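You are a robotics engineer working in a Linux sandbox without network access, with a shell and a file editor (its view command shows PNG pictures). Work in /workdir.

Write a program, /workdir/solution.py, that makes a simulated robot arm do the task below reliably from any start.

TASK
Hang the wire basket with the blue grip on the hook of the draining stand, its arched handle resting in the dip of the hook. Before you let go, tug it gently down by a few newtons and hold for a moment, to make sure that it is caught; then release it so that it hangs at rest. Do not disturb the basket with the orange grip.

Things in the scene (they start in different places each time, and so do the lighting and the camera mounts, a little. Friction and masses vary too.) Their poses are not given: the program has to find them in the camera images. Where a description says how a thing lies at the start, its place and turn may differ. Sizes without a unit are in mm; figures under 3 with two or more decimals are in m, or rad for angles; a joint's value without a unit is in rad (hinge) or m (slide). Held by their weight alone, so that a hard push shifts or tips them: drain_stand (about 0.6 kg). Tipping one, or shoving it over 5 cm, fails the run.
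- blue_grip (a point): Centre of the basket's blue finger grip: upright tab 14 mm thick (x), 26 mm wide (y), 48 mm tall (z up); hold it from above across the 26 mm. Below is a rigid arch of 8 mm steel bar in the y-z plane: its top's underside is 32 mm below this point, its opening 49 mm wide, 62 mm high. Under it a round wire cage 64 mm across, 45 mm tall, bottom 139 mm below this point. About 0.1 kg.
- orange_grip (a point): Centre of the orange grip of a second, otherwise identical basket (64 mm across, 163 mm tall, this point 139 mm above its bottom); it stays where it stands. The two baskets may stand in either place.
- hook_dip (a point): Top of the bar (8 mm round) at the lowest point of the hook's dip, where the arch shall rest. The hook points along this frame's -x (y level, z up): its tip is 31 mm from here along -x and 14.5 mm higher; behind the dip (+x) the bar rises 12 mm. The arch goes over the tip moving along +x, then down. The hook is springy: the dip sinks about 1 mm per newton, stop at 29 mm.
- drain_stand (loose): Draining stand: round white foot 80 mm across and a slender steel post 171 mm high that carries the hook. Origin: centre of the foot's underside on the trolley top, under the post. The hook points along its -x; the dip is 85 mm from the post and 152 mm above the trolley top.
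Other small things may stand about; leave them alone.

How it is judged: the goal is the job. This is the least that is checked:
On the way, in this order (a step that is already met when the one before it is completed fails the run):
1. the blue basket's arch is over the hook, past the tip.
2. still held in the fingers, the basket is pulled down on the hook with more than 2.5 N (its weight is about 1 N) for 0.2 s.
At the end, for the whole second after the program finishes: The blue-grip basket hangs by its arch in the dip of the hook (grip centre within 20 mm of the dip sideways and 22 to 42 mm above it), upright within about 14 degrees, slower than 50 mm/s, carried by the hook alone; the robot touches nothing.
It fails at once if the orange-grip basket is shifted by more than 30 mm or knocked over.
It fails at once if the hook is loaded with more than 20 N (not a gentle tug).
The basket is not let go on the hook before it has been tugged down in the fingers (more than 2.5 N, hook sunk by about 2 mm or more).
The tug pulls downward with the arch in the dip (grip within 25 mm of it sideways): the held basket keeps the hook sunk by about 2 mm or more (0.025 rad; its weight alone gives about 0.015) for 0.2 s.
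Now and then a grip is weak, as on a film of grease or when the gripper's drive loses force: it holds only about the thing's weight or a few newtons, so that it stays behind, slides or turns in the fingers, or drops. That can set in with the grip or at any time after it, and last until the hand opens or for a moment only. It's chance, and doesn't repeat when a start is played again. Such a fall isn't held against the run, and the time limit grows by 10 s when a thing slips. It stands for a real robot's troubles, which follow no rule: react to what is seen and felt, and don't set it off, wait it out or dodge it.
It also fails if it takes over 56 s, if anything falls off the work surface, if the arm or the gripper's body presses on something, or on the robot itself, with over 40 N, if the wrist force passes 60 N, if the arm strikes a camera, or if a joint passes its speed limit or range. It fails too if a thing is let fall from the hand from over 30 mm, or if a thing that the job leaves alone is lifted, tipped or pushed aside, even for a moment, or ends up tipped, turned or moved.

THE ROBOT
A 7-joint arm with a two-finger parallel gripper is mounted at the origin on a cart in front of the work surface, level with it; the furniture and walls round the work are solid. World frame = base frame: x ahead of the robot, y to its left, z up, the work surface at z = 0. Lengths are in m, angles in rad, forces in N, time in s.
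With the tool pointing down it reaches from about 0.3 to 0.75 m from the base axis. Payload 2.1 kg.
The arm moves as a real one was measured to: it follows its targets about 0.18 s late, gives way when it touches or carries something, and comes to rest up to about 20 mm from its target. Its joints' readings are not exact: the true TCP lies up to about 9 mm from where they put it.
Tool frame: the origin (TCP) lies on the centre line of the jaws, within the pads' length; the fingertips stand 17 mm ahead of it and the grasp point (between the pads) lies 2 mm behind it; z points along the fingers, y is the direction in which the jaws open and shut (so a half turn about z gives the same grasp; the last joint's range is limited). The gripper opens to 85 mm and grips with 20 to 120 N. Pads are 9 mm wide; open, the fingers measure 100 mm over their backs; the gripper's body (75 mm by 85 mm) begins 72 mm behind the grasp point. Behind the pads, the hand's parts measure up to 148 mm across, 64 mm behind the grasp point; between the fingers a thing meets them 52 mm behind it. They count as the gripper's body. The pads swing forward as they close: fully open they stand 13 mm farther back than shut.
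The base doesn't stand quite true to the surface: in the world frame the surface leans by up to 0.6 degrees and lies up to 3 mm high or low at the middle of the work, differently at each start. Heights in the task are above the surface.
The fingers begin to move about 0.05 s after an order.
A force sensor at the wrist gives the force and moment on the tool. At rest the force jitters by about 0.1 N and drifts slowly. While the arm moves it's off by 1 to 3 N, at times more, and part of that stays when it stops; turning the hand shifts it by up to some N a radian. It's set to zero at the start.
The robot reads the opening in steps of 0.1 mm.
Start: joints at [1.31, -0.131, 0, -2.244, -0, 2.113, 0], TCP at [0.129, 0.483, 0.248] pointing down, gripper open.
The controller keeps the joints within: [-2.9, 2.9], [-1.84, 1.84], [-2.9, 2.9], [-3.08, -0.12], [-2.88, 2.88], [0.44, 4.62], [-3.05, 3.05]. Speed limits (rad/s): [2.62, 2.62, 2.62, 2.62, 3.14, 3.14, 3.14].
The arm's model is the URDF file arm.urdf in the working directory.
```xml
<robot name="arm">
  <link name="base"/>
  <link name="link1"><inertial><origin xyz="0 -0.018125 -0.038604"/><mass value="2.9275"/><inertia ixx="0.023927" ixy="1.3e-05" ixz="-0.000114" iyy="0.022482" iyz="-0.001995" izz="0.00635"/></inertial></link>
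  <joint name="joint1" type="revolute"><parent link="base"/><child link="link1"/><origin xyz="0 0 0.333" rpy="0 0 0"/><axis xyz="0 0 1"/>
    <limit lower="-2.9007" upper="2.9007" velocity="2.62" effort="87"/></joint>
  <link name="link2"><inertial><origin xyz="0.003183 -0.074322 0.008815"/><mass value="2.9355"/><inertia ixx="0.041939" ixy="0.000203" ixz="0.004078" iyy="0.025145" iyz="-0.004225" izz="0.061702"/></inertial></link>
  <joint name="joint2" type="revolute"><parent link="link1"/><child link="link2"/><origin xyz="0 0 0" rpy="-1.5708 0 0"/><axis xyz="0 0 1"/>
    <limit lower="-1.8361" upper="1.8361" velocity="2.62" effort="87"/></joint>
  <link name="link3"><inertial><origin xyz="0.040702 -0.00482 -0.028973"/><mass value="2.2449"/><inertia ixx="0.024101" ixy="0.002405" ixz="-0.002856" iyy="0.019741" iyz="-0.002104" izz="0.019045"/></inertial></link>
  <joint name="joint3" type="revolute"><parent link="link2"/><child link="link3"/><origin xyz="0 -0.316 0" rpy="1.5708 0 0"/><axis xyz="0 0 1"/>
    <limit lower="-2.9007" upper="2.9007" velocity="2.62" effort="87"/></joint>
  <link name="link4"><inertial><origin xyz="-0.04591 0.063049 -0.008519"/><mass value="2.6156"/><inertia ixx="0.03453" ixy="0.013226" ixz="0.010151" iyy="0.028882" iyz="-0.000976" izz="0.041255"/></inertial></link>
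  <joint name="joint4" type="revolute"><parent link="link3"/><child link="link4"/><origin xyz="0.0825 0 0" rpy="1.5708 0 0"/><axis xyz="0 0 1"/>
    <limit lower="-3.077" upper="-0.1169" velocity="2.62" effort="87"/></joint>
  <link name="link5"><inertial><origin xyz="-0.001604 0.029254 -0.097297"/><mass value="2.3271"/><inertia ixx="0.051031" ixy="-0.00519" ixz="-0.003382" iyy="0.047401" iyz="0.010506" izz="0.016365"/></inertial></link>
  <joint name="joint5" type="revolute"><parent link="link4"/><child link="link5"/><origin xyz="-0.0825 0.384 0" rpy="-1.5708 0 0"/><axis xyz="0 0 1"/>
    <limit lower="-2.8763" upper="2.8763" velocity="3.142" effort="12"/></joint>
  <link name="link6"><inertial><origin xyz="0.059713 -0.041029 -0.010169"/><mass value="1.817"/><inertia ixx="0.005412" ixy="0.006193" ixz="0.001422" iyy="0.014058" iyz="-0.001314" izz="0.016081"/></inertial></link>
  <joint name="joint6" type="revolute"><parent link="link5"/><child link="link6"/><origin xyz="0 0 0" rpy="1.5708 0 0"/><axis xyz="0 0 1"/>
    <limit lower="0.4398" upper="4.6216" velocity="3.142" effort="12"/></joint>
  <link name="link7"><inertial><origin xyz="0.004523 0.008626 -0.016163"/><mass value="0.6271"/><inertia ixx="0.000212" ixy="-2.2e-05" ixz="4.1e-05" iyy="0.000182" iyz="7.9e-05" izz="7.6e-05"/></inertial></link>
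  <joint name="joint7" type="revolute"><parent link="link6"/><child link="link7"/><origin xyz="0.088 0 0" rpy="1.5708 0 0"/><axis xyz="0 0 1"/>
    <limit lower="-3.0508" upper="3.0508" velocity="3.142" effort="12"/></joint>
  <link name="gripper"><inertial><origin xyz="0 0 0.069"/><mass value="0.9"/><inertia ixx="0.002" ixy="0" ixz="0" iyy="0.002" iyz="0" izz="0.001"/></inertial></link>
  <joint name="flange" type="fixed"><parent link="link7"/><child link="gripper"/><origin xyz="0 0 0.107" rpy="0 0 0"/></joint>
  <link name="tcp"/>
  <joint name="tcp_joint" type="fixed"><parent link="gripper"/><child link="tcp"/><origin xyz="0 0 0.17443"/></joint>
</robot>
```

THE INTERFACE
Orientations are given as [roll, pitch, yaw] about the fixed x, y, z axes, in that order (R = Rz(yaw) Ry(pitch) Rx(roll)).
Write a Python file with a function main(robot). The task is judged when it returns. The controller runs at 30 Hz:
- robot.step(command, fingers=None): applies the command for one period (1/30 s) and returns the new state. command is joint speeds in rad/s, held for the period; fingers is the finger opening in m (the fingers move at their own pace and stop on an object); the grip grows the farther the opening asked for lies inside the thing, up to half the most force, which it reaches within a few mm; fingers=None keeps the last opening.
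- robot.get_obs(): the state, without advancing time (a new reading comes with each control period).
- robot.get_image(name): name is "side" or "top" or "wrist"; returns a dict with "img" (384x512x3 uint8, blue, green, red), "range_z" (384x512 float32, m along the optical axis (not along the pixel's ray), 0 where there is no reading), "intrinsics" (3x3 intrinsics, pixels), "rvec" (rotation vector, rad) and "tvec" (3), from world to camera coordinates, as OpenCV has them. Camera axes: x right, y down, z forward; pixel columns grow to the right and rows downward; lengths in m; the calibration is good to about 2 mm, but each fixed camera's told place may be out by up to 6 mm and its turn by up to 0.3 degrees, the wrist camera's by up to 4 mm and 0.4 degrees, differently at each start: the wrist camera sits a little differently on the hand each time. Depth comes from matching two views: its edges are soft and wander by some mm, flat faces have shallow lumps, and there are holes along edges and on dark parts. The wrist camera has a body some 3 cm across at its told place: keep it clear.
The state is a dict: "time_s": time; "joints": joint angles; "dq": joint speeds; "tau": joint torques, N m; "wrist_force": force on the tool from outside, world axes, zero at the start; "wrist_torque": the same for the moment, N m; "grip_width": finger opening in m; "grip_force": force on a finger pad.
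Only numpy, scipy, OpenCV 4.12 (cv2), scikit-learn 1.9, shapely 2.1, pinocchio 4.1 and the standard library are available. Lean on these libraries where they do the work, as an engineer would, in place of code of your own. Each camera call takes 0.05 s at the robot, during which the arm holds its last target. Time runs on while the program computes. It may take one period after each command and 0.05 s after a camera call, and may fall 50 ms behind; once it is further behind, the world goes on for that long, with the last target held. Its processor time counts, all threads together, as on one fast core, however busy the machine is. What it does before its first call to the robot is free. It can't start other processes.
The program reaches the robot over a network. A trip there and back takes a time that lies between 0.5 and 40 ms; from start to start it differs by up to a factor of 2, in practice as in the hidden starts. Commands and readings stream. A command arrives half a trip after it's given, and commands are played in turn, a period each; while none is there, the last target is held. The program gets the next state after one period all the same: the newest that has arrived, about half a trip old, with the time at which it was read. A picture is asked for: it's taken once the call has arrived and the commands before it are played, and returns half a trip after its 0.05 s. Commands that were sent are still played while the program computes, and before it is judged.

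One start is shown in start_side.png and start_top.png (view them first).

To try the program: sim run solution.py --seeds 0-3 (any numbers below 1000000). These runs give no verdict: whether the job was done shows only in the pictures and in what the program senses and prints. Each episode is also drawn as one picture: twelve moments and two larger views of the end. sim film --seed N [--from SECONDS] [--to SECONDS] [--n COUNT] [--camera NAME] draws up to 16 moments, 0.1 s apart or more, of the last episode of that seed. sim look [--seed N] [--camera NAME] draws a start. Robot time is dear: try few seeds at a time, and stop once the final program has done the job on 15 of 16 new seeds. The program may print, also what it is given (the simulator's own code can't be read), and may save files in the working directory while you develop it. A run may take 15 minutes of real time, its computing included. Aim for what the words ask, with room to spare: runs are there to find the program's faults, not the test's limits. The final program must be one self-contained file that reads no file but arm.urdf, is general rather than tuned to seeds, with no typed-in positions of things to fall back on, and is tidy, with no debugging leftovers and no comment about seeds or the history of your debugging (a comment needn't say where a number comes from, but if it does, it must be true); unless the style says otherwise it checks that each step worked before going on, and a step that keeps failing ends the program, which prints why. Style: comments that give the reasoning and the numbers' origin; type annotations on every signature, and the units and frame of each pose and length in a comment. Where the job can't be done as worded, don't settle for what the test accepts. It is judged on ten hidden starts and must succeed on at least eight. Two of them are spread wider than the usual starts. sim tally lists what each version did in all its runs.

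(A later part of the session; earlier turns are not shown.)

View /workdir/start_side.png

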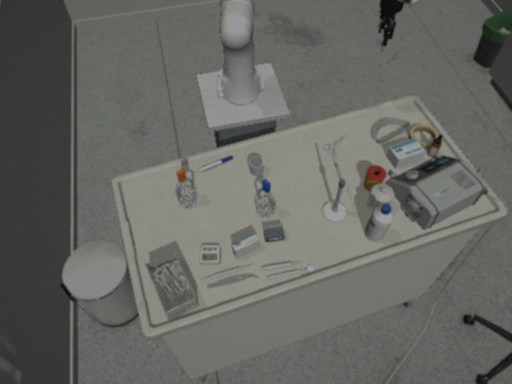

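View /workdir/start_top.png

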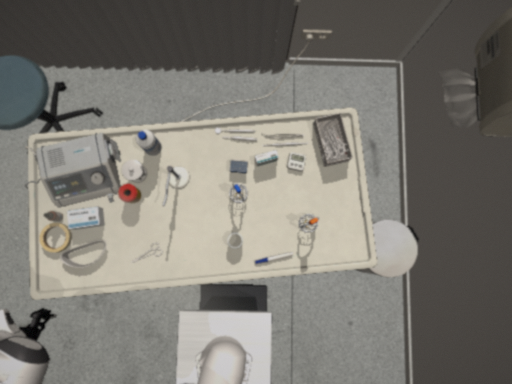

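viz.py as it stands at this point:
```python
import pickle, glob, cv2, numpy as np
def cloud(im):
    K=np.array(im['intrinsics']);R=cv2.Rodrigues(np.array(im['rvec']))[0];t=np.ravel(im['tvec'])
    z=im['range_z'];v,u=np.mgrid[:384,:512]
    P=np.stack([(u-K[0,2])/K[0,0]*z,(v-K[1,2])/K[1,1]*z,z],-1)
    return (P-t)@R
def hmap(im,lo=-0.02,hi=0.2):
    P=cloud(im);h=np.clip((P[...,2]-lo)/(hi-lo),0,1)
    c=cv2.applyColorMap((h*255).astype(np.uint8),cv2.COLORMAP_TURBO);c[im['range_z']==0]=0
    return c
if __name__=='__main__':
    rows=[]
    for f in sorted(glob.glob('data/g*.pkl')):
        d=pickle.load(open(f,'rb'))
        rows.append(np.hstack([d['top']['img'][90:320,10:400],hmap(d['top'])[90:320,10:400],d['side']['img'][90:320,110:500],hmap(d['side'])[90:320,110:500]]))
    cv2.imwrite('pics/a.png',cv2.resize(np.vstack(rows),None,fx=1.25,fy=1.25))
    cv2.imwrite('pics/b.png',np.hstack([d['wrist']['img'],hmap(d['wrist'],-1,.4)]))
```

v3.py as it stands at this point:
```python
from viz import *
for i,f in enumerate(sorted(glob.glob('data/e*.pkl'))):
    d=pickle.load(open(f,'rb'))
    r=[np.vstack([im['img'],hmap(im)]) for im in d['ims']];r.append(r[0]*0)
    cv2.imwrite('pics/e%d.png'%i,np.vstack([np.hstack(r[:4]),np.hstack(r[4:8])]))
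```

```bash
cd /workdir; cat > solution.py <<'E'
"""Hang the blue-grip basket on the draining stand's hook, tug it, and let go.

The fixed cameras say roughly where things are. The wrist camera then measures the hook, the
basket, and how the basket sits in the fingers. As one camera measures both hook and held basket
from nearly the same arm pose, the errors of its mount and of the joint readings largely cancel.

Units are m, rad, N and s. Frames:
  world   the robot's base frame, z up.
  tool    origin at the TCP, z along the fingers, y along the jaws' travel.
  basket  origin at the centre of the grip tab, x through its thickness, y across it, z up.
  hook    origin on top of the bar in the dip, x from the tip towards the post, z up.
A pose is a pinocchio SE3, given in the world frame unless its comment says otherwise.
"""
from collections import deque
from typing import Any, Callable, Optional

import cv2
import numpy as np
import pinocchio as pin
from scipy import ndimage
from scipy.optimize import least_squares

DT = 1 / 30  # s, control period
UP = np.array([0.0, 0.0, 1.0])  # world
ATTEMPTS = 4

# --- The basket, from the task's description (m, basket frame) ---
TAB_HALF = np.array([0.007, 0.013, 0.024])
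TAB_ROUNDING = 0.003  # edge radius, judged from wrist pictures
GRIP_HEIGHT = 0.139  # grip centre above the basket's bottom
ARCH_DROP = 0.032  # grip centre above the underside of the arch
ARCH_RADIUS = 0.0285  # of the bar's centre line: half the 49 mm opening plus half the bar
ARCH_FOOT = -0.094  # z at which the arch meets the cage
BAR_RADIUS = 0.004  # arch and hook alike
CAGE_RADIUS = 0.032
WEIGHT = 1.0  # N

# --- The stand (m, hook frame) ---
DIP_HEIGHT = 0.152  # above the work surface
POST_X = 0.085
# The bar's centre line: its ends from the description, its bends from wrist-camera depth.
HOOK_LINE = np.array([[-0.030, 0, 0.010], [-0.0045, 0, -0.004], [0.006, 0, -0.004],
                      [0.0255, 0, 0.0085], [POST_X, 0, 0.0085]])

# --- How the job is done ---
# Grip centre above the dip while threading. The arch's top then clears the tip by 19 mm and the
# cage passes 20 mm under the bar.
THREAD_HEIGHT = 0.066  # m
STANDOFF = 0.075  # m before the dip: the arch (33 mm half width) misses the tip at any turn
# Load on the hook in the tug, weight included. It must pass 2.5 N, but the stand tips at about
# 0.6 kg * g * 40 mm / (85 - 40) mm = 5.2 N.
TUG_LOAD = 3.8  # N
TUG_HOLD = 0.6  # s, three times the 0.2 s asked for
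OPEN = 0.060  # m between the pads: 17 mm to spare on each side of the tab
SHUT = 0.015  # m, far enough inside the 26 mm tab for the full grip
EMPTY = 0.020  # m, a narrower opening means that the tab is gone
# Tool pose in the basket frame: pointing down, TCP at the grip centre. The fingertips then stop
# about 10 mm above the arch.
GRASP = pin.SE3(np.diag([1.0, -1.0, -1.0]), np.zeros(3))

# OpenCV HSV ranges, wide enough for the grips in light and in shadow.
BLUE = ((100, 90, 20), (122, 255, 255))
ORANGE = ((5, 130, 45), (18, 255, 255))


class Failure(Exception):
    """A step did not work; the text says why."""


def level_pose(position: np.ndarray, yaw: float) -> pin.SE3:
    """The pose with z up at a position (m, world), turned by yaw (rad)."""
    return pin.SE3(pin.rpy.rpyToMatrix(0.0, 0.0, yaw), np.asarray(position, float))


def shift(x: float = 0.0, y: float = 0.0, z: float = 0.0) -> pin.SE3:
    """A translation (m): in the world frame left of a pose, in the pose's own frame right of it."""
    return pin.SE3(np.eye(3), np.array([x, y, z], float))


def yaw_of(pose: pin.SE3) -> float:
    """Heading (rad, world) of the pose's x axis."""
    return float(np.arctan2(pose.rotation[1, 0], pose.rotation[0, 0]))


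def tilt_of(pose: pin.SE3) -> float:
    """Angle (rad) between the pose's z axis and the vertical."""
    return float(np.arccos(np.clip(pose.rotation[2, 2], -1, 1)))


def to_frame(pose: pin.SE3, points: np.ndarray) -> np.ndarray:
    """World points (m) expressed in the pose's frame."""
    return (points - pose.translation) @ pose.rotation


def ease(u: float) -> float:
    """Minimum-jerk progress from 0 to 1; its peak rate is 1.875."""
    u = min(u, 1.0)
    return u ** 3 * (10 - 15 * u + 6 * u * u)


# ------------------------------------------------------------------------------------ seeing

class View:
    """One camera picture with the world point (m) of each pixel."""

    def __init__(self, image: dict[str, Any], correction: Optional[np.ndarray] = None) -> None:
        """correction (m, world) is added to the camera's told place."""
        self.colour = image["img"]
        self.hsv = cv2.cvtColor(self.colour, cv2.COLOR_BGR2HSV)
        self.depth = image["range_z"]  # m
        self.intrinsics = np.array(image["intrinsics"], float)
        rotation = cv2.Rodrigues(np.array(image["rvec"], float))[0].T
        place = -rotation @ np.ravel(image["tvec"])  # m, world
        self.pose = pin.SE3(rotation, place if correction is None else place + correction)
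        self.unproject = rotation @ np.linalg.inv(self.intrinsics)
        rows, columns = np.indices(self.depth.shape, np.float32)
        scaled = cv2.merge([columns * self.depth, rows * self.depth, self.depth])
        self.points = cv2.transform(scaled, np.c_[self.unproject, self.pose.translation])

    def solid(self) -> np.ndarray:
        """Mask of the pixels on a surface, without those smeared across a depth edge."""
        kernel = np.ones((3, 3), np.uint8)
        known = self.depth > 0
        nearest = cv2.erode(np.where(known, self.depth, np.float32(np.inf)), kernel)
        return known & (cv2.dilate(self.depth, kernel) - nearest < 0.006)

    def pixels(self, points: np.ndarray) -> tuple[np.ndarray, np.ndarray]:
        """Rows and columns of world points (m), clipped to the picture."""
        seen = to_frame(self.pose, points) @ self.intrinsics.T
        seen = np.rint(seen[..., :2] / seen[..., 2:]).astype(int)
        height, width = self.depth.shape
        return np.clip(seen[..., 1], 0, height - 1), np.clip(seen[..., 0], 0, width - 1)

    def at_height(self, pixel: np.ndarray, z: float) -> np.ndarray:
        """The world point (m) at which the ray of a (column, row) pixel has the height z (m)."""
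        ray = self.unproject @ np.r_[pixel, 1.0]
        return self.pose.translation + ray * (z - self.pose.translation[2]) / ray[2]


def spot_grip(views: list[View], colour: tuple) -> np.ndarray:
    """Rough centre (m, world) of a standing basket's grip, from the two fixed cameras.

    Both must see the colour at the grip's height, which rules out pens and boxes, and little
    else may be tall around it, which rules out bottle caps.
    """
    candidates = []
    for view in views:
        count, _, stats, centres = cv2.connectedComponentsWithStats(cv2.inRange(view.hsv, *colour))
        tall = (view.depth > 0) & (np.abs(view.points[..., 2] - 0.165) < 0.085)
        bulk = cv2.blur(tall.astype(np.float32), (29, 29))  # about 0.1 at a grip, 0.4 at a bottle
        candidates.append([(view.at_height(centres[k], GRIP_HEIGHT), stats[k, cv2.CC_STAT_AREA],
                            bulk[int(centres[k, 1]), int(centres[k, 0])])
                           for k in range(1, count) if 5 <= stats[k, cv2.CC_STAT_AREA] < 200])
    best, best_cost = None, np.inf
    for first, first_area, first_bulk in candidates[0]:
        for second, second_area, second_bulk in candidates[1]:
            gap = np.linalg.norm(first - second)  # m
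            cost = gap / 0.03 + (first_bulk + second_bulk) / 0.3 + 20 / (first_area + second_area)
            if gap < 0.035 and first_bulk + second_bulk > 0.01 and cost < best_cost:
                best, best_cost = (first + second) / 2, cost
    if best is None:
        raise Failure("the fixed cameras show no standing basket with that grip")
    return best


def spot_hook(views: list[View]) -> pin.SE3:
    """Rough pose of the hook, from the two fixed cameras.

    The bar is two pixels wide and shows as a thin line of raised or missing depth. Every raised
    point is tried as the post, with every heading, and the outline that lies best on such lines
    in both pictures wins.
    """
    ridges, posts = [], []
    for view in views:
        height = view.points[..., 2]
        marked = ((view.depth == 0) | ((height > 0.06) & (height < 0.22))).astype(np.float32)
        ridge = cv2.GaussianBlur(marked, (0, 0), 1.2) - 1.3 * cv2.blur(marked, (21, 21))
        ridges.append(ridge)
        raised = (view.depth > 0) & (height > 0.11) & (height < 0.2) & (ridge > 0.15)
        posts.append(view.points[raised][:, :2])
    posts = np.unique(np.rint(np.vstack(posts) / 0.005), axis=0) * 0.005  # m, world
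    posts = posts[np.abs(np.linalg.norm(posts, axis=1) - 0.6) < 0.35]  # the hook is within reach
    if not len(posts):
        raise Failure("the fixed cameras show no stand")
    along = np.r_[np.linspace(HOOK_LINE[0, 0], POST_X, 8), [POST_X] * 3]  # m, hook frame
    heights = np.r_[np.interp(along[:8], HOOK_LINE[:, 0], HOOK_LINE[:, 2]), -0.012, -0.037, -0.062]
    yaws = np.radians(np.arange(-180, 180, 4))
    headings = np.c_[np.cos(yaws), np.sin(yaws)]
    outline = np.empty((len(posts), len(yaws), len(along), 3))  # m, world
    outline[..., :2] = posts[:, None, None] + headings[:, None] * (along - POST_X)[:, None]
    outline[..., 2] = DIP_HEIGHT + heights
    score = sum(ridge[view.pixels(outline)].mean(-1) for view, ridge in zip(views, ridges))
    post, turn = np.unravel_index(score.argmax(), score.shape)
    return level_pose(np.r_[posts[post] - POST_X * headings[turn], DIP_HEIGHT], yaws[turn])


def hook_distance(points: np.ndarray) -> np.ndarray:
    """Signed distance (m) of points (m, hook frame) from the bar's surface."""
    segments = np.diff(HOOK_LINE, axis=0)
    offsets = points[:, None] - HOOK_LINE[:-1]
    share = np.clip((offsets * segments).sum(-1) / (segments ** 2).sum(-1), 0, 1)
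    return np.linalg.norm(offsets - share[..., None] * segments, axis=-1).min(1) - BAR_RADIUS


def tab_distance(points: np.ndarray) -> np.ndarray:
    """Signed distance (m) of points (m, basket frame) from the tab's surface."""
    beyond = np.abs(points) - (TAB_HALF - TAB_ROUNDING)
    return (np.linalg.norm(np.maximum(beyond, 0), axis=1) + np.minimum(beyond.max(1), 0)
            - TAB_ROUNDING)


def arch_distance(points: np.ndarray) -> np.ndarray:
    """Signed distance (m) of points (m, basket frame) from a half ring on two straight legs."""
    above_centre = np.maximum(points[:, 2] + ARCH_DROP - BAR_RADIUS + ARCH_RADIUS, 0)
    return np.hypot(np.hypot(points[:, 1], above_centre) - ARCH_RADIUS, points[:, 0]) - BAR_RADIUS


def thin_out(points: np.ndarray, most: int = 300) -> np.ndarray:
    """An even sample of the points, to keep a fit quick."""
    return points[::len(points) // most + 1]


def fit_pose(guess: pin.SE3, distances: Callable[[pin.SE3], np.ndarray],
             tilt_weight: float) -> pin.SE3:
    """The pose near guess that brings the distances (m) to zero, ignoring stray points.

    tilt_weight (mm per rad) holds the z axis to the guess's.
    """
    def moved(x: np.ndarray) -> pin.SE3:
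        """x: shift in mm and turn in 0.02 rad (1 mm at 50 mm), in the frame of the guess."""
        return guess * pin.SE3(pin.exp3(x[3:] / 50), x[:3] / 1000)

    def residuals(x: np.ndarray) -> np.ndarray:
        """Cauchy-weighted distances, on the 1 mm scale of the depth noise, and the tilt."""
        error = distances(moved(x)) * 1000
        return np.r_[np.sign(error) * np.sqrt(np.log1p(error ** 2)), x[3:5] / 50 * tilt_weight]

    return moved(least_squares(residuals, np.zeros(6), ftol=1e-4, max_nfev=25).x)


def measure_hook(view: View, guess: pin.SE3) -> pin.SE3:
    """The hook's pose from a wrist picture taken above it."""
    points = view.points[view.solid()]
    points = points[np.abs(points[:, 2] - guess.translation[2] - 0.008) < 0.025]
    hook = guess
    for reach in (0.028, 0.006):  # m: first as far as the guess may be out, then only the bar
        local = to_frame(hook, points)
        near = (local[:, 0] < POST_X - 0.015) & (np.abs(local[:, 1]) < reach + BAR_RADIUS)
        bar = thin_out(points[near][hook_distance(local[near]) < reach])
        if len(bar) < 60:
            raise Failure("the wrist camera sees no hook where it was expected")
        hook = fit_pose(hook, lambda pose: hook_distance(to_frame(pose, bar)), tilt_weight=500)
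    local = to_frame(hook, bar)
    on_bar = np.abs(hook_distance(local)) < 0.0015
    if on_bar.mean() < 0.7 or local[on_bar, 0].min() > -0.025 or local[on_bar, 0].max() < 0.035:
        raise Failure("what the wrist camera sees does not have the hook's shape")
    return level_pose(hook.translation, yaw_of(hook))


def blue_tab(view: View, near: np.ndarray, within: float) -> np.ndarray:
    """Points (m, world) of the tab-sized blue patch nearest to near (m, world), within (m)."""
    count, labels, stats, _ = cv2.connectedComponentsWithStats(cv2.inRange(view.hsv, *BLUE))
    solid = view.solid()
    best = None
    for label in np.flatnonzero(stats[1:count, cv2.CC_STAT_AREA] > 100) + 1:
        points = view.points[(labels == label) & solid].astype(float)
        if len(points) < 60 or np.ptp(points, axis=0).max() > 0.08:
            continue
        distance = np.linalg.norm(np.median(points, axis=0) - near)  # m
        if distance < within:
            best, within = points, distance
    if best is None:
        raise Failure("the wrist camera does not see the blue grip")
    return best


def guess_upright(tab: np.ndarray) -> pin.SE3:
    """First guess at an upright basket's pose, from the top face among its tab's points (m, world).

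    Of the two headings that look alike, it takes the one that points away from the robot.
    """
    top = np.percentile(tab[:, 2], 90)  # m, world
    face = tab[tab[:, 2] > top - 0.004, :2]
    centre = face.mean(0)
    thin = np.linalg.eigh(np.cov(face.T))[1][:, 0]
    thin = thin if thin @ centre > 0 else -thin
    return level_pose(np.r_[centre, top - TAB_HALF[2]], np.arctan2(thin[1], thin[0]))


def measure_basket(view: View, tab: np.ndarray, guess: pin.SE3) -> pin.SE3:
    """The basket's pose from its tab's points (m, world) and its arch in a wrist picture."""
    tab = thin_out(tab)
    basket = fit_pose(guess, lambda pose: tab_distance(to_frame(pose, tab)), tilt_weight=20)
    points = view.points[view.solid()]
    local = to_frame(basket, points)
    # Below the fingertips and above the cage; a hook through the middle is left out.
    near = (np.abs(local[:, 0]) < 0.012) & (np.abs(np.abs(local[:, 1]) - 0.026) < 0.014)
    near &= (local[:, 2] < -0.025) & (local[:, 2] > ARCH_FOOT + 0.01)
    arch = thin_out(points[near][arch_distance(local[near]) < 0.008], 150)

    def distances(pose: pin.SE3) -> np.ndarray:
        """Of all points from the model (m)."""
        return np.r_[tab_distance(to_frame(pose, tab)), arch_distance(to_frame(pose, arch))]

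    basket = fit_pose(basket, distances, tilt_weight=10)
    if np.mean(np.abs(distances(basket)) < 0.002) < 0.7:
        raise Failure("the blue thing in view does not have the basket's shape")
    return basket


def camera_mount_error(view: View, tool: pin.SE3) -> np.ndarray:
    """Correction (m, tool frame) of the wrist camera's told place, from the wide-open fingers.

    The 9 mm pads face the camera at x = -4.5 mm and lie evenly about y = 0. Their tips are too
    blurred to tell z, which the grasp has room for.
    """
    points = to_frame(tool, view.points[view.solid() & (view.depth < 0.2)])
    points = points[(np.abs(points[:, 2] + 0.009) < 0.005) & (np.abs(points[:, 0]) < 0.015)]
    pads = [points[np.abs(points[:, 1] - side * 0.045) < 0.012] for side in (1, -1)]
    if min(len(pad) for pad in pads) < 20:
        print("The fingers are not clear in the wrist picture: keeping the camera's told place.")
        return np.zeros(3)
    face = np.mean([np.percentile(pad[:, 0], 35) for pad in pads])
    middle = (np.percentile(pads[0][:, 1], 5) + np.percentile(pads[1][:, 1], 95)) / 2
    return np.clip([-0.0045 - face, -middle, 0.0], -0.005, 0.005)


# ---------------------------------------------------------------------------------- planning

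class Floorplan:
    """What stands where on the work surface, on a grid over the arm's reach."""

    CELL = 0.005  # m
    CORNER = np.array([0.15, -0.65])  # m, world
    SHAPE = (150, 260)

    def __init__(self, top: View, blue: np.ndarray, orange: np.ndarray, hook: pin.SE3) -> None:
        """blue and orange are the grips' centres (m, world)."""
        self.cells = self.CORNER + self.CELL * np.moveaxis(np.indices(self.SHAPE), 0, -1)
        pixels = top.pixels(np.dstack([self.cells, np.zeros(self.SHAPE)]))
        seen = top.points[pixels]  # m, world: what the camera sees in front of each cell
        known = top.depth[pixels] > 0
        flat = known & (np.abs(seen[..., 2]) < 0.025)
        design = np.dstack([self.cells, np.ones(self.SHAPE)])
        for _ in range(3):  # the surface leans, and so does the camera's idea of it
            height = seen[..., 2] - design @ np.linalg.lstsq(design[flat], seen[flat, 2])[0]
            flat = known & (np.abs(height) < 0.008)
        height = ndimage.median_filter(np.where(known, height, 0.0), 3)

        # Flat and glass things hardly show in depth, but they stand out from the plain surface.
        grey = cv2.cvtColor(top.colour, cv2.COLOR_BGR2GRAY)
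        marks = cv2.absdiff(grey, cv2.medianBlur(grey, 21))[pixels] > 14
        others = self.distance_to(blue) > 0.065  # the blue basket's own outline, seen aslant
        taken = (marks | (np.abs(height) > 0.015)) & others

        tall = self.distance_to(orange) < CAGE_RADIUS + 0.005
        for x in np.linspace(HOOK_LINE[0, 0], POST_X, 24):
            tall |= self.distance_to((hook * shift(x=x)).translation) < BAR_RADIUS + 0.002
        high = self.index(seen[(height > 0.05) & known & others][:, :2])
        tall[high] = True
        self.to_tall = ndimage.distance_transform_edt(~tall) * self.CELL  # m
        self.to_taken = ndimage.distance_transform_edt(~(taken | tall)) * self.CELL  # m

    def distance_to(self, point: np.ndarray) -> np.ndarray:
        """Level distance (m) of each cell from a point (m, world)."""
        return np.hypot(self.cells[..., 0] - point[0], self.cells[..., 1] - point[1])

    def index(self, places: np.ndarray) -> tuple[np.ndarray, np.ndarray]:
        """Grid indices of x, y places (m, world)."""
        cell = np.rint((places - self.CORNER) / self.CELL).astype(int)
        cell = np.clip(cell, 0, np.array(self.SHAPE) - 1)
        return cell[..., 0], cell[..., 1]

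    def route(self, start: np.ndarray, end: np.ndarray) -> tuple[np.ndarray, bool]:
        """A smooth x, y path (m, world) for the basket, and whether it misses all tall things.

        It is the best of a family of cubic Bezier curves: short, well away from tall things, and
        over bare surface where it can be, so that a basket that slips out hits nothing.
        """
        u = np.linspace(0, 1, 50)[:, None]
        steps = np.linspace(-0.18, 0.18, 7)  # m
        bends = np.stack(np.meshgrid(steps, steps), -1).reshape(-1, 1, 2)
        paths = (start + u * (end - start) + 3 * u * (1 - u) ** 2 * bends[:, None]
                 + 3 * u ** 2 * (1 - u) * bends[None]).reshape(-1, len(u), 2)
        cells = self.index(paths)
        to_tall = self.to_tall[cells]
        stride = np.linalg.norm(np.diff(paths, axis=1), axis=-1)
        crowding = (60 * np.maximum(1 - to_tall / 0.08, 0) ** 2
                    + 2 * np.maximum(1 - self.to_taken[cells] / 0.06, 0)
                    + 1000 * np.maximum(np.abs(np.linalg.norm(paths, axis=-1) - 0.53) - 0.2, 0))
        kinks = np.linalg.norm(np.diff(paths, 2, axis=1), axis=-1) / (stride[:, 1:] + 1e-6)
        cost = (stride * (1 + crowding[:, 1:])).sum(1) + 0.3 * (kinks ** 2).sum(1)
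        # 15 mm to spare beside the cage, or as much as there is at the path's ends.
        needed = min(CAGE_RADIUS + 0.015, to_tall[0, 0] - self.CELL, to_tall[0, -1] - self.CELL)
        clear = to_tall.min(1) >= needed
        best = np.argmin(cost + 100 * ~clear)
        return paths[best], bool(clear[best])

    def bare_spot(self, near: np.ndarray) -> np.ndarray:
        """The closest x, y place (m, world) to near (m, world) where the basket can stand."""
        reachable = np.abs(np.linalg.norm(self.cells, axis=-1) - 0.53) < 0.17
        lack = np.maximum(0.05 - self.to_taken, 0) + np.maximum(0.075 - self.to_tall, 0)  # m
        cost = np.where(reachable, self.distance_to(near) + 20 * lack, np.inf)
        return self.cells[np.unravel_index(cost.argmin(), self.SHAPE)]


# ------------------------------------------------------------------------------------ moving

class Arm:
    """Leads the TCP along poses, making up for the soft joint controller.

    The controller acts as a spring and damper in joint space plus one at the flange, against dry
    friction and a steady offset. The figures are rounded from a fit to recorded free moves, except
    joint 5's, which did not move in them and has its neighbours' friction. The target is set ahead
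    of the wanted joint angles by the stretch that gives the torque needed.
    """

    JOINT_SPRING = np.diag([38.0, 29.0, 48.0, 24.0, 33.0, 24.0, 9.6])  # N m/rad
    JOINT_DAMPER = np.diag([4.5, 5.8, 5.1, 5.3, 3.0, 2.1, 1.0])  # N m s/rad
    FLANGE_SPRING = np.diag([360.0] * 3 + [16.0] * 3)  # N/m, N m/rad
    FLANGE_DAMPER = np.diag([33.5] * 3 + [2.2] * 3)  # N s/m, N m s/rad
    FRICTION = np.array([0.70, 1.11, 0.68, 0.93, 0.5, 0.56, 0.52])  # N m
    OFFSET = np.array([-0.43, -1.53, -0.23, 0.99, 0.0, 0.15, 0.0])  # N m
    ROTOR = 0.08  # kg m^2
    DELAY = 3  # periods from a command to the reading that shows it
    FIRST_TARGET = np.array([1.31, -0.131, 0, -2.244, 0, 2.113, 0])  # rad, from the description

    def __init__(self, robot: Any) -> None:
        self.model = pin.buildModelFromUrdf("arm.urdf")
        self.data = self.model.createData()
        self.tcp = self.model.getFrameId("tcp")
        self.flange = self.model.getFrameId("gripper")
        self.robot = robot
        self.state = robot.get_obs()
        self.target = self.FIRST_TARGET.copy()  # rad: the sum of all speeds sent
        self.wanted = deque([np.array(self.state["joints"])] * (self.DELAY + 1), self.DELAY + 1)
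        self.goal = self.pose()  # the TCP pose being asked for
        self.trim = np.zeros(7)  # N m, integral action for what the model misses
        self.load = 0.0  # N, upward force on the tool to be braced against
        self.opening: Optional[float] = None  # m, asked of the fingers
        self.holding = False
        first = View(robot.get_image("wrist"))
        self.mount = self.goal.actInv(first.pose)  # told camera pose, tool frame
        self.mount_error = camera_mount_error(first, self.goal)  # m, tool frame

    def forward(self, joints: np.ndarray) -> pin.SE3:
        """TCP pose at the joint angles (rad)."""
        pin.framesForwardKinematics(self.model, self.data, joints)
        return self.data.oMf[self.tcp].copy()

    def jacobian(self, joints: np.ndarray, frame: int) -> np.ndarray:
        """Jacobian of a frame, in world axes."""
        return pin.computeFrameJacobian(self.model, self.data, joints, frame,
                                        pin.LOCAL_WORLD_ALIGNED)

    def inverse(self, pose: pin.SE3) -> np.ndarray:
        """Joint angles (rad) for a TCP pose near the last; joint 3 stays, so the elbow stays up."""
        joints = self.wanted[-1].copy()
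        for _ in range(12):
            now = self.forward(joints)
            error = np.r_[pose.translation - now.translation,
                          pin.log3(pose.rotation @ now.rotation.T)]
            if np.abs(error).max() < 1e-6:
                break
            jacobian = self.jacobian(joints, self.tcp)
            jacobian[:, 2] = 0
            joints += jacobian.T @ np.linalg.solve(jacobian @ jacobian.T + 1e-5 * np.eye(6), error)
        margin = np.minimum(joints - self.model.lowerPositionLimit,
                            self.model.upperPositionLimit - joints)  # rad
        if np.abs(error).max() > 1e-3 or margin.min() < 0.05:
            raise Failure("the pose is out of the arm's reach")
        return joints

    def pose(self) -> pin.SE3:
        """TCP pose by the joints' readings."""
        return self.forward(np.array(self.state["joints"]))

    def lift_force(self) -> float:
        """Upward force on the tool (N), with the sensor's offset."""
        return float(self.state["wrist_force"][2])

    def step(self, pose: pin.SE3, trimming: bool = True) -> None:
        """One period towards a TCP pose. Raises Failure if a held basket is lost."""
        joints = self.inverse(pose)
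        speed = (joints - self.wanted[-1]) / DT
        acceleration = (speed - (self.wanted[-1] - self.wanted[-2]) / DT) / DT
        acceleration = np.clip(acceleration, -4, 4)  # rad/s^2: a sudden stop is not made harder
        self.goal = pose
        self.wanted.append(joints)
        error = self.wanted[0] - self.state["joints"]

        flange = self.jacobian(joints, self.flange)
        spring = self.JOINT_SPRING + flange.T @ self.FLANGE_SPRING @ flange
        damper = self.JOINT_DAMPER + flange.T @ self.FLANGE_DAMPER @ flange
        if trimming:
            self.trim = np.clip(self.trim + DT * spring @ np.clip(error, -0.005, 0.005), -0.6, 0.6)
        inertia = pin.crba(self.model, self.data, joints) + self.ROTOR * np.eye(7)
        # Friction is met in the direction of travel or, at rest, of the remaining error. Just
        # under its full size is used, so that this term cannot set a joint hunting.
        direction = np.clip(speed / 0.003 + error / 0.002, -1, 1)
        torque = (damper @ speed + inertia @ acceleration + 0.9 * self.FRICTION * direction
                  + self.OFFSET + self.trim - self.jacobian(joints, self.tcp)[2] * self.load)
        command = (joints + np.linalg.solve(spring, torque) - self.target) / DT
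        command /= max(1.0, np.abs(command).max() / 2.0)  # rad/s, under every joint's limit
        self.target += command * DT
        self.state = self.robot.step(command, self.opening)
        if self.holding and self.state["grip_width"] < EMPTY:
            self.holding, self.load = False, 0.0
            raise Failure("the basket slipped out of the fingers")

    def wait(self, seconds: float, trimming: bool = True) -> float:
        """Stay at the goal; returns the mean upward force (N) over that time."""
        forces = []
        for _ in range(round(seconds / DT)):
            self.step(self.goal, trimming)
            forces.append(self.lift_force())
        return float(np.mean(forces))

    def settle(self) -> None:
        """Wait until the arm rests within 1 mm of the goal, or for 1 s if it will not."""
        self.wait((self.DELAY + 1) * DT)
        for _ in range(30):
            miss = np.linalg.norm(self.pose().translation - self.goal.translation)  # m
            if miss < 0.001 and np.abs(self.state["dq"]).max() < 0.01:
                return
            self.step(self.goal)
        if miss > 0.008:
            raise Failure(f"the arm stopped {miss * 1000:.0f} mm short of its goal")

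    def follow(self, path: np.ndarray, rotation: np.ndarray, speed: float,
               force_limit: float) -> None:
        """Lead the TCP along points (m, world) at up to speed (m/s), turning it to rotation.

        Stops with a Failure if the wrist force changes by more than force_limit (N).
        """
        travelled = np.r_[0, np.cumsum(np.linalg.norm(np.diff(path, axis=0), axis=1) + 1e-9)]
        start = self.goal.rotation.copy()
        turn = pin.log3(start.T @ rotation)
        # The second term keeps the acceleration under 1 m/s^2, the third the turn under 1.5 rad/s.
        seconds = max(1.875 * travelled[-1] / speed, np.sqrt(5.8 * travelled[-1]),
                      1.875 * np.linalg.norm(turn) / 1.5, 0.3)
        count = int(np.ceil(seconds / DT))
        resting = np.array(self.state["wrist_force"])  # N, world
        felt = np.zeros(3)  # N, world, smoothed over about 0.1 s
        for k in range(1, count + 1):
            share = ease(k / count)
            place = np.array([np.interp(share * travelled[-1], travelled, axis) for axis in path.T])
            self.step(pin.SE3(start @ pin.exp3(share * turn), place))
            felt += 0.35 * (self.state["wrist_force"] - resting - felt)
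            if np.linalg.norm(felt) > force_limit:
                self.halt()
                raise Failure("the hand ran into something")

    def move(self, pose: pin.SE3, speed: float = 0.4, force_limit: float = 10.0) -> None:
        """Lead the TCP straight to a pose at up to speed (m/s); force_limit (N) as in follow."""
        self.follow(np.array([self.goal.translation, pose.translation]), pose.rotation, speed,
                    force_limit)

    def halt(self) -> None:
        """Stop pushing: take where the arm is as the goal."""
        self.wanted.extend([np.array(self.state["joints"])] * len(self.wanted))
        self.goal = self.pose()

    def set_fingers(self, opening: float, seconds: float) -> None:
        """Ramp the fingers to an opening (m), so that they do not knock the basket, and wait."""
        for value in np.linspace(self.state["grip_width"], opening, round(seconds / DT)):
            self.opening = float(value)
            self.step(self.goal, trimming=False)
        for _ in range(30):
            before = self.state["grip_width"]
            self.wait(2 * DT, trimming=False)
            if abs(self.state["grip_width"] - before) < 0.0003:
                return

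    def look(self) -> tuple[View, pin.SE3]:
        """A wrist picture, and the TCP pose at which it was taken."""
        correction = self.pose().rotation @ self.mount_error  # m, world
        view = View(self.robot.get_image("wrist"), correction)
        return view, shift(*-correction) * view.pose * self.mount.inverse()


# ----------------------------------------------------------------------------------- the job

class Job:
    """The steps of the task, each checked before the next."""

    def __init__(self, robot: Any) -> None:
        self.arm = Arm(robot)
        self.robot = robot
        views = self.fixed_views()
        self.hook = spot_hook(views)
        self.blue = spot_grip(views, BLUE)  # m, world: where the grip is thought to be
        self.floorplan = Floorplan(views[0], self.blue, spot_grip(views, ORANGE), self.hook)
        self.hook_measured = False
        self.stood = level_pose(self.blue, 0.0)  # the basket, where it last stood
        self.in_hand = GRASP.inverse()  # the basket's pose in the tool frame

    def fixed_views(self) -> list[View]:
        """Pictures from the top and the side camera."""
        return [View(self.robot.get_image(name)) for name in ("top", "side")]

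    def run(self) -> None:
        """Do the job, starting over from wherever the basket is when a step fails."""
        for attempt in range(ATTEMPTS):
            try:
                if attempt:
                    self.free_hand()
                if not self.hook_measured:
                    self.inspect_hook()
                basket = self.find_basket()
                self.grasp(basket)
                if not self.is_on_hook(basket):
                    self.lift()
                    self.carry(self.hook * shift(x=-STANDOFF, z=THREAD_HEIGHT))
                    self.thread()
                self.tug()
                self.release()
                self.check_hanging()
                return
            except Failure as why:
                print(f"Attempt {attempt + 1}, at {self.arm.state['time_s']:.1f} s: {why}.")
        raise Failure(f"{ATTEMPTS} attempts failed")

    def travel(self, pose: pin.SE3) -> None:
        """Take the empty hand to a TCP pose, with the fingertips 5 cm above the stand on the way."""
        arm = self.arm
        height = max(0.24, pose.translation[2])  # m, world
        if arm.goal.translation[2] < height - 0.025:
            arm.move(shift(z=height - arm.goal.translation[2]) * arm.goal)
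        arm.move(shift(z=height - pose.translation[2]) * pose, speed=0.5)
        if pose.translation[2] < height:
            arm.move(pose)
        arm.settle()

    def inspect_hook(self) -> None:
        """Measure the hook from above its dip, close to the arm's pose in the tug."""
        self.travel(self.hook * shift(x=0.01, z=0.09) * GRASP)
        self.hook = measure_hook(self.arm.look()[0], self.hook)
        self.hook_measured = True

    def is_on_hook(self, basket: pin.SE3) -> bool:
        """Whether the basket hangs on the hook's bar, in the dip or not."""
        x, y, z = to_frame(self.hook, basket.translation)  # m, hook frame
        return bool(-0.04 < x < POST_X and abs(y) < 0.025 and z > 0.015)

    def find_basket(self) -> pin.SE3:
        """Measure the basket from above, then again with the hand lined up just over its tab."""
        arm = self.arm
        arm.opening = OPEN
        bearing = np.arctan2(self.blue[1], self.blue[0])  # rad, world
        self.travel(level_pose(self.blue + 0.105 * UP, bearing) * GRASP)
        view, _ = arm.look()
        tab = blue_tab(view, self.blue, within=0.11)
        basket = measure_basket(view, tab, guess_upright(tab))
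        self.blue = basket.translation.copy()
        if tilt_of(basket) > 0.35:
            raise Failure("the basket does not stand upright")
        # The fingertips are 25 mm above the tab here.
        arm.move(level_pose(self.blue + 0.062 * UP, yaw_of(basket)) * GRASP)
        arm.settle()
        view, _ = arm.look()
        return measure_basket(view, blue_tab(view, self.blue, within=0.04), basket)

    def grasp(self, basket: pin.SE3) -> None:
        """Take the tab across its width, and check the opening."""
        arm = self.arm
        # A lean under 3 degrees is within the fit's error: the basket stands level.
        self.stood = basket if tilt_of(basket) > 0.05 else level_pose(basket.translation,
                                                                      yaw_of(basket))
        arm.move(self.stood * GRASP, speed=0.15, force_limit=5.0)
        arm.settle()
        arm.set_fingers(SHUT, 0.7)
        width = arm.state["grip_width"]  # m
        if abs(width - 2 * TAB_HALF[1]) > 0.003:
            raise Failure(f"the fingers closed to {width * 1000:.1f} mm, not on the tab's width")
        arm.holding, arm.load = True, -WEIGHT
        self.in_hand = GRASP.inverse()
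        self.check_hand()

    def check_hand(self) -> float:
        """Measure how the basket sits in the fingers; returns how far (m) it moved since last."""
        view, tool = self.arm.look()
        expected = tool * self.in_hand
        tab = blue_tab(view, expected.translation, within=0.06)
        # It slides mostly along the fingers, and the tab's top shows how far.
        slide = np.percentile(to_frame(expected, tab)[:, 2], 95) - TAB_HALF[2]  # m
        basket = measure_basket(view, tab, expected * shift(z=slide))
        self.in_hand = tool.actInv(basket)
        return float(np.linalg.norm(basket.translation - expected.translation))

    def tool_for(self, basket: pin.SE3) -> pin.SE3:
        """The TCP pose that puts the held basket at a pose."""
        return basket * self.in_hand.inverse()

    def lift(self) -> None:
        """Raise the basket 15 mm and check that it came along."""
        self.arm.move(shift(z=0.015) * self.arm.goal, speed=0.06)
        self.arm.settle()
        slid = self.check_hand()
        if slid > 0.003:
            raise Failure(f"the basket slid {slid * 1000:.0f} mm in the fingers as it was lifted")

    def carry(self, basket: pin.SE3) -> None:
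        """Bring the held basket to a pose at threading height, round tall things or over them."""
        arm = self.arm
        end = self.tool_for(basket)
        places, clear = self.floorplan.route(arm.goal.translation[:2], end.translation[:2])
        # 0.12 m more takes the basket's bottom from 79 mm to over the stand's 171 mm.
        height = end.translation[2] + (0.0 if clear else 0.12)  # m, world
        arm.move(shift(z=height - arm.goal.translation[2]) * arm.goal, speed=0.2)
        arm.follow(np.c_[places, np.full(len(places), height)], end.rotation, speed=0.25,
                   force_limit=6.0)
        if not clear:
            arm.move(end, speed=0.2)
        arm.settle()

    def thread(self) -> None:
        """Pass the arch over the tip to above the dip, allowing for how the basket is held."""
        arm = self.arm
        self.check_hand()
        held = GRASP * self.in_hand  # the basket's pose relative to a perfect grasp
        if np.linalg.norm(held.translation) > 0.012 or tilt_of(held) > 0.2:
            raise Failure("the basket has moved too far in the fingers to be hung")
        arm.move(self.tool_for(self.hook * shift(x=-STANDOFF, z=THREAD_HEIGHT)), speed=0.1)
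        arm.move(self.tool_for(self.hook * shift(z=THREAD_HEIGHT)), speed=0.1, force_limit=3.0)
        arm.settle()

    def press(self, baseline: float, wanted: float, band: float, hold: float,
              lowest: float) -> None:
        """Move up or down until the hook has borne wanted +- band (N) for hold (s).

        baseline (N) is the force read with the basket hanging free in the fingers; lowest (m,
        world) is the TCP height by which the hook must have taken the weight.
        """
        arm = self.arm
        load = arm.lift_force() - baseline  # N, on the hook
        steady = 0.0  # s
        for _ in range(round(9 / DT)):
            # With the hook's 1 mm/N, 2 mm/s per N closes the gap in about 0.5 s without overshoot.
            speed = np.clip(0.002 * (wanted - load), -0.008, 0.008)  # m/s, downward
            speed *= abs(wanted - load) > band / 2
            arm.load = float(np.clip(load, 0, TUG_LOAD)) - WEIGHT
            arm.step(shift(z=-speed * DT) * arm.goal, trimming=False)
            load += 0.4 * (arm.lift_force() - baseline - load)
            steady = steady + DT if abs(load - wanted) < band else 0.0
            if steady >= hold:
                return
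            below = lowest - arm.pose().translation[2]  # m
            if below > 0 and load < WEIGHT / 2:
                self.hook_measured = False
                raise Failure("the hook did not catch the arch")
            # A tab that slides in a weak grip stops when the fingertips meet the arch, 10 mm on.
            if below > 0.025:
                break
        raise Failure(f"the load on the hook would not stay at {wanted} N")

    def tug(self) -> None:
        """Lower the arch into the dip, pull on it, hold, and ease off to the basket's weight."""
        arm = self.arm
        self.check_hand()
        seated = self.tool_for(self.hook * shift(z=ARCH_DROP))
        arm.move(shift(z=0.006) * seated, speed=0.06, force_limit=3.0)
        arm.settle()
        # The sensor's offset changes with brisk moves, so it is read here, just before touching.
        baseline = arm.wait(0.35)
        lowest = seated.translation[2] - 0.008  # m, world
        self.press(baseline, TUG_LOAD, band=0.4, hold=TUG_HOLD, lowest=lowest)
        self.press(baseline, WEIGHT, band=0.4, hold=0.15, lowest=-np.inf)

    def release(self) -> None:
        """Open slowly and draw the hand straight up, clear of the tab."""
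        arm = self.arm
        arm.holding, arm.load = False, 0.0
        self.blue = (arm.goal * self.in_hand).translation.copy()
        arm.set_fingers(0.032, 0.6)
        arm.set_fingers(OPEN, 0.3)
        if arm.state["grip_width"] < OPEN - 0.005:
            raise Failure("the fingers did not open")
        arm.move(shift(z=0.065) * arm.goal, speed=0.15)
        arm.settle()

    def check_hanging(self) -> None:
        """Watch until the basket hangs still, and check that it is upright in the dip."""
        basket = self.hook * shift(z=ARCH_DROP)
        recent: deque[np.ndarray] = deque(maxlen=4)  # m, world: covers a swing of about 0.6 s
        for _ in range(25):
            view, _ = self.arm.look()
            basket = measure_basket(view, blue_tab(view, basket.translation, within=0.05), basket)
            recent.append(basket.translation.copy())
            if len(recent) == recent.maxlen and np.ptp(recent, axis=0).max() < 0.002:
                break
            self.arm.wait(2 * DT)
        else:
            print("The basket is still swinging a little.")
        x, y, z = to_frame(self.hook, np.mean(recent, axis=0))  # m, hook frame
        if np.hypot(x, y) > 0.015 or abs(z - ARCH_DROP) > 0.008 or tilt_of(basket) > 0.2:
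            raise Failure("the basket does not hang upright in the dip")
        print(f"The basket hangs: grip {np.hypot(x, y) * 1000:.1f} mm beside and {z * 1000:.1f} mm "
              f"above the dip, leaning {np.degrees(tilt_of(basket)):.1f} degrees.")

    def put_down(self) -> None:
        """Stand the held basket on the surface, taking it off the hook first if need be."""
        arm = self.arm
        arm.load = -WEIGHT
        self.check_hand()
        basket = arm.goal * self.in_hand
        x, y, _ = to_frame(self.hook, basket.translation)  # m, hook frame
        if -STANDOFF + 0.01 < x < POST_X and abs(y) < 0.03:
            arm.move(self.tool_for(self.hook * shift(x, y, THREAD_HEIGHT)), speed=0.1)
            arm.move(self.tool_for(self.hook * shift(-STANDOFF, y, THREAD_HEIGHT)), speed=0.1)
            basket = arm.goal * self.in_hand
        if np.linalg.norm((basket.translation - self.stood.translation)[:2]) > 0.015:
            spot = self.floorplan.bare_spot(basket.translation)
            self.carry(level_pose(np.r_[spot, basket.translation[2]], yaw_of(basket)))
            self.check_hand()
            basket = arm.goal * self.in_hand
        points = arm.look()[0].points[::4, ::4].reshape(-1, 3)  # m, world
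        around = np.linalg.norm(points[:, :2] - basket.translation[:2], axis=1) < 0.15
        surface = np.median(points[around & (np.abs(points[:, 2]) < 0.02), 2])  # m, world
        # 2 mm lower than the surface presses with about 1 N, and is sure to touch.
        standing = np.r_[basket.translation[:2], surface + GRIP_HEIGHT - 0.002]
        arm.move(self.tool_for(level_pose(standing, yaw_of(basket))), speed=0.1)
        arm.wait(0.2, trimming=False)

    def free_hand(self) -> None:
        """After a failure, get the hand empty and open without dropping the basket."""
        arm = self.arm
        if arm.holding:
            self.put_down()
        if arm.opening is not None and arm.opening < OPEN:
            self.blue = np.r_[arm.pose().translation[:2], GRIP_HEIGHT]
            arm.holding, arm.load = False, 0.0
            arm.set_fingers(OPEN, 0.4)


def main(robot: Any) -> None:
    """Entry point."""
    try:
        Job(robot).run()
    except Failure as why:
        print(f"Giving up: {why}.")
E
cat > harness.py <<'E'

# ---- development harness
import pickle, time, traceback
_main=main
REC=dict(log=[],ims=[],ev=[])
def _wrap(cls,name):
    f=getattr(cls,name)
    def g(self,*a,**k):
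        arm=self.arm if hasattr(self,'arm') else self
        t0=arm.state['time_s'];REC['tag']=name;REC['job']=self
        try: return f(self,*a,**k)
        finally:
            h=GRASP*self.in_hand
            REC['ev'].append((name,t0,arm.state['time_s'],np.r_[h.translation*1000,np.degrees(pin.log3(h.rotation))].round(1)))
    setattr(cls,name,g)
for n in 'inspect_hook find_basket grasp lift carry thread tug release check_hanging put_down free_hand'.split(): _wrap(Job,n)
class Rob:
    def __init__(s,r): s.r=r
    def get_obs(s): return s.r.get_obs()
    def get_image(s,n):
        im=s.r.get_image(n);REC['ims'].append(dict(im,name=n,tag=REC.get('tag'),obs=s.r.get_obs()));return im
    def step(s,c,f=None):
        f=inject(s,f)
        o=s.r.step(c,f);j=REC.get('job')
        REC['log'].append(dict(o,tag=REC.get('tag'),goal=j.arm.goal.translation.copy(),p=j.arm.forward(o['joints']).translation.copy(),trim=j.arm.trim.copy(),f=f));return o
def inject(s,f): return f
def main(robot):
    try: _main(Rob(robot))
    except Exception: print(traceback.format_exc())
    j=REC.pop('job',None)
    if j:
        REC['hook']=j.hook.homogeneous;print('hook',j.hook.translation.round(3),round(yaw_of(j.hook),2),'stood',j.stood.translation.round(3),round(yaw_of(j.stood),2),'mount',(j.arm.mount_error*1000).round(1))
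    print(' | '.join('%s %.1f'%(e[0],e[2])+(' '+str(e[3].tolist()) if e[0] in('grasp','tug','put_down') else '') for e in REC['ev']))
    T=[l for l in REC['log'] if l['tag']=='tug']
    if T:
        F=np.array([l['wrist_force'] for l in T]);F=np.stack([np.convolve(x,np.ones(5)/5,'valid') for x in F.T],1);k=F[:,2].argmax();print('tug peak',(F[k]-np.median(F[20:32],axis=0)).round(2),'min grip force',min(l['grip_force'] for l in REC['log'] if l['tag'] in('lift','carry','thread','tug')))
    n='data/r%d.pkl'%time.time_ns();pickle.dump(REC,open(n,'wb'));print(n)
E
cat > offline.py <<'E'
from solution import *
import glob,pickle,time
np.set_printoptions(precision=4,suppress=True)
out=[]
class R:
    def __init__(s,d):s.d=d
    def get_obs(s):return s.d['obs']
    def get_image(s,n):return s.d[n]
for f in sorted(glob.glob('data/g*.pkl')):
    d=pickle.load(open(f,'rb'));t=time.process_time();j=Job(R(d));t1=time.process_time()
    fp=j.floorplan;p,c=fp.route(j.blue[:2],(j.hook*shift(x=-STANDOFF)).translation[:2]);print(j.blue,j.hook.translation,j.arm.mount_error,c,t1-t,time.process_time()-t1)
    im=np.full(fp.SHAPE+(3,),255,np.uint8);im[fp.to_taken==0]=150;im[fp.to_tall==0]=0;im[fp.index(p)]=(0,0,255);s=fp.index(fp.bare_spot(p[-1]));cv2.circle(im,(int(s[1]),int(s[0])),6,(0,200,0));out.append(im[::-1,::-1])
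cv2.imwrite('pics/a.png',cv2.resize(np.vstack([np.hstack(out[:3]),np.hstack(out[3:])]),None,fx=2.4,fy=2.4,interpolation=0))
for f in sorted(glob.glob('data/e*.pkl')):
    d=pickle.load(open(f,'rb'));t=time.process_time();h=measure_hook(View(d['ims'][1]),level_pose(d['dip'],d['yaw']));print('hook',h.translation-d['dip'],yaw_of(h),time.process_time()-t)
    for im in d['ims'][3:7]:
        t=time.process_time();v=View(im);tab=blue_tab(v,d['b'],.1);g=guess_upright(tab);b=measure_basket(v,tab,g);print(g.translation,round(yaw_of(g),3),b.translation,pin.rpy.matrixToRpy(b.rotation),time.process_time()-t)
E
OMP_NUM_THREADS=1 python3 offline.py
```

View /workdir/pics/a.png

```text
[ 0.5577 -0.2756  0.139 ] [0.5919 0.0773 0.152 ] [-0.0025  0.0005  0.    ] True 0.2760760469999999 0.03265343300000012
[ 0.4195 -0.237   0.139 ] [0.5002 0.0909 0.152 ] [ 0.0002 -0.0005  0.    ] True 0.17159540399999984 0.021160558999999912
[ 0.431  -0.0511  0.139 ] [0.5858 0.1968 0.152 ] [-0.002  -0.0028  0.    ] True 0.16879292999999995 0.02193899900000007
[ 0.4173 -0.3443  0.139 ] [0.5002 0.0609 0.152 ] [-0.0033  0.0003  0.    ] True 0.14943979700000032 0.02090118799999985
[ 0.5629 -0.2461  0.139 ] [0.6102 0.1059 0.152 ] [ 0.0009 -0.0002  0.    ] True 0.18361065900000018 0.019686405999999934
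[ 0.4367 -0.1228  0.139 ] [0.5102 0.1759 0.152 ] [0.0024 0.0006 0.    ] True 0.187922645 0.021248246000000304
hook [ 0.0075 -0.0092  0.0124] -0.12783769855505128 0.1273816550000002
[ 0.4359 -0.062   0.1448] -0.816 [ 0.4388 -0.0612  0.1441] [-0.0054  0.0523 -0.7219] 0.06606601600000017
[ 0.4354 -0.0615  0.1445] -0.838 [ 0.4388 -0.0617  0.144 ] [-0.0013 -0.0056 -0.8359] 0.07844334199999992
[ 0.4378 -0.0612  0.1445] -0.818 [ 0.4394 -0.0584  0.1439] [-0.0021 -0.031  -0.8063] 0.07709618999999979
[ 0.4391 -0.0616  0.1448] -0.793 [ 0.4406 -0.0605  0.144 ] [ 0.0106 -0.0845 -0.9354] 0.06149715200000028
hook [ 0.004  -0.009   0.0087] 0.23031987786231842 0.06243090200000001
[ 0.5603 -0.2846  0.1467] 0.289 [ 0.5632 -0.2854  0.146 ] [0.025  0.0057 0.3086] 0.07422105599999984
[ 0.5597 -0.2827  0.1466] 0.346 [ 0.5627 -0.2836  0.146 ] [-0.0062 -0.0031  0.3489] 0.06244258500000033
[ 0.5595 -0.2832  0.1467] 0.295 [ 0.5611 -0.2808  0.1461] [-0.0167  0.0026  0.3211] 0.05174304900000015
[ 0.5599 -0.2838  0.1468] 0.243 [ 0.5618 -0.2819  0.1461] [-0.0161  0.0181  0.3003] 0.053687077000000194
hook [-0.0005 -0.0051  0.0031] -0.03351738429933513 0.05864403299999976
[ 0.4093 -0.3542  0.1403] -0.436 [ 0.4127 -0.3533  0.1397] [-0.0032  0.009  -0.5263] 0.0661931069999997
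[ 0.4091 -0.3535  0.1401] -0.446 [ 0.4124 -0.3527  0.1396] [-0.0091 -0.0121 -0.4754] 0.04908306799999984
[ 0.409  -0.353   0.1404] -0.438 [ 0.4112 -0.3514  0.1396] [ 0.0068 -0.0919 -0.6207] 0.057858782999999914
[ 0.4089 -0.3528  0.1403] -0.448 [ 0.4116 -0.3519  0.1397] [-0.0091  0.0067 -0.4373] 0.05326243799999997
```

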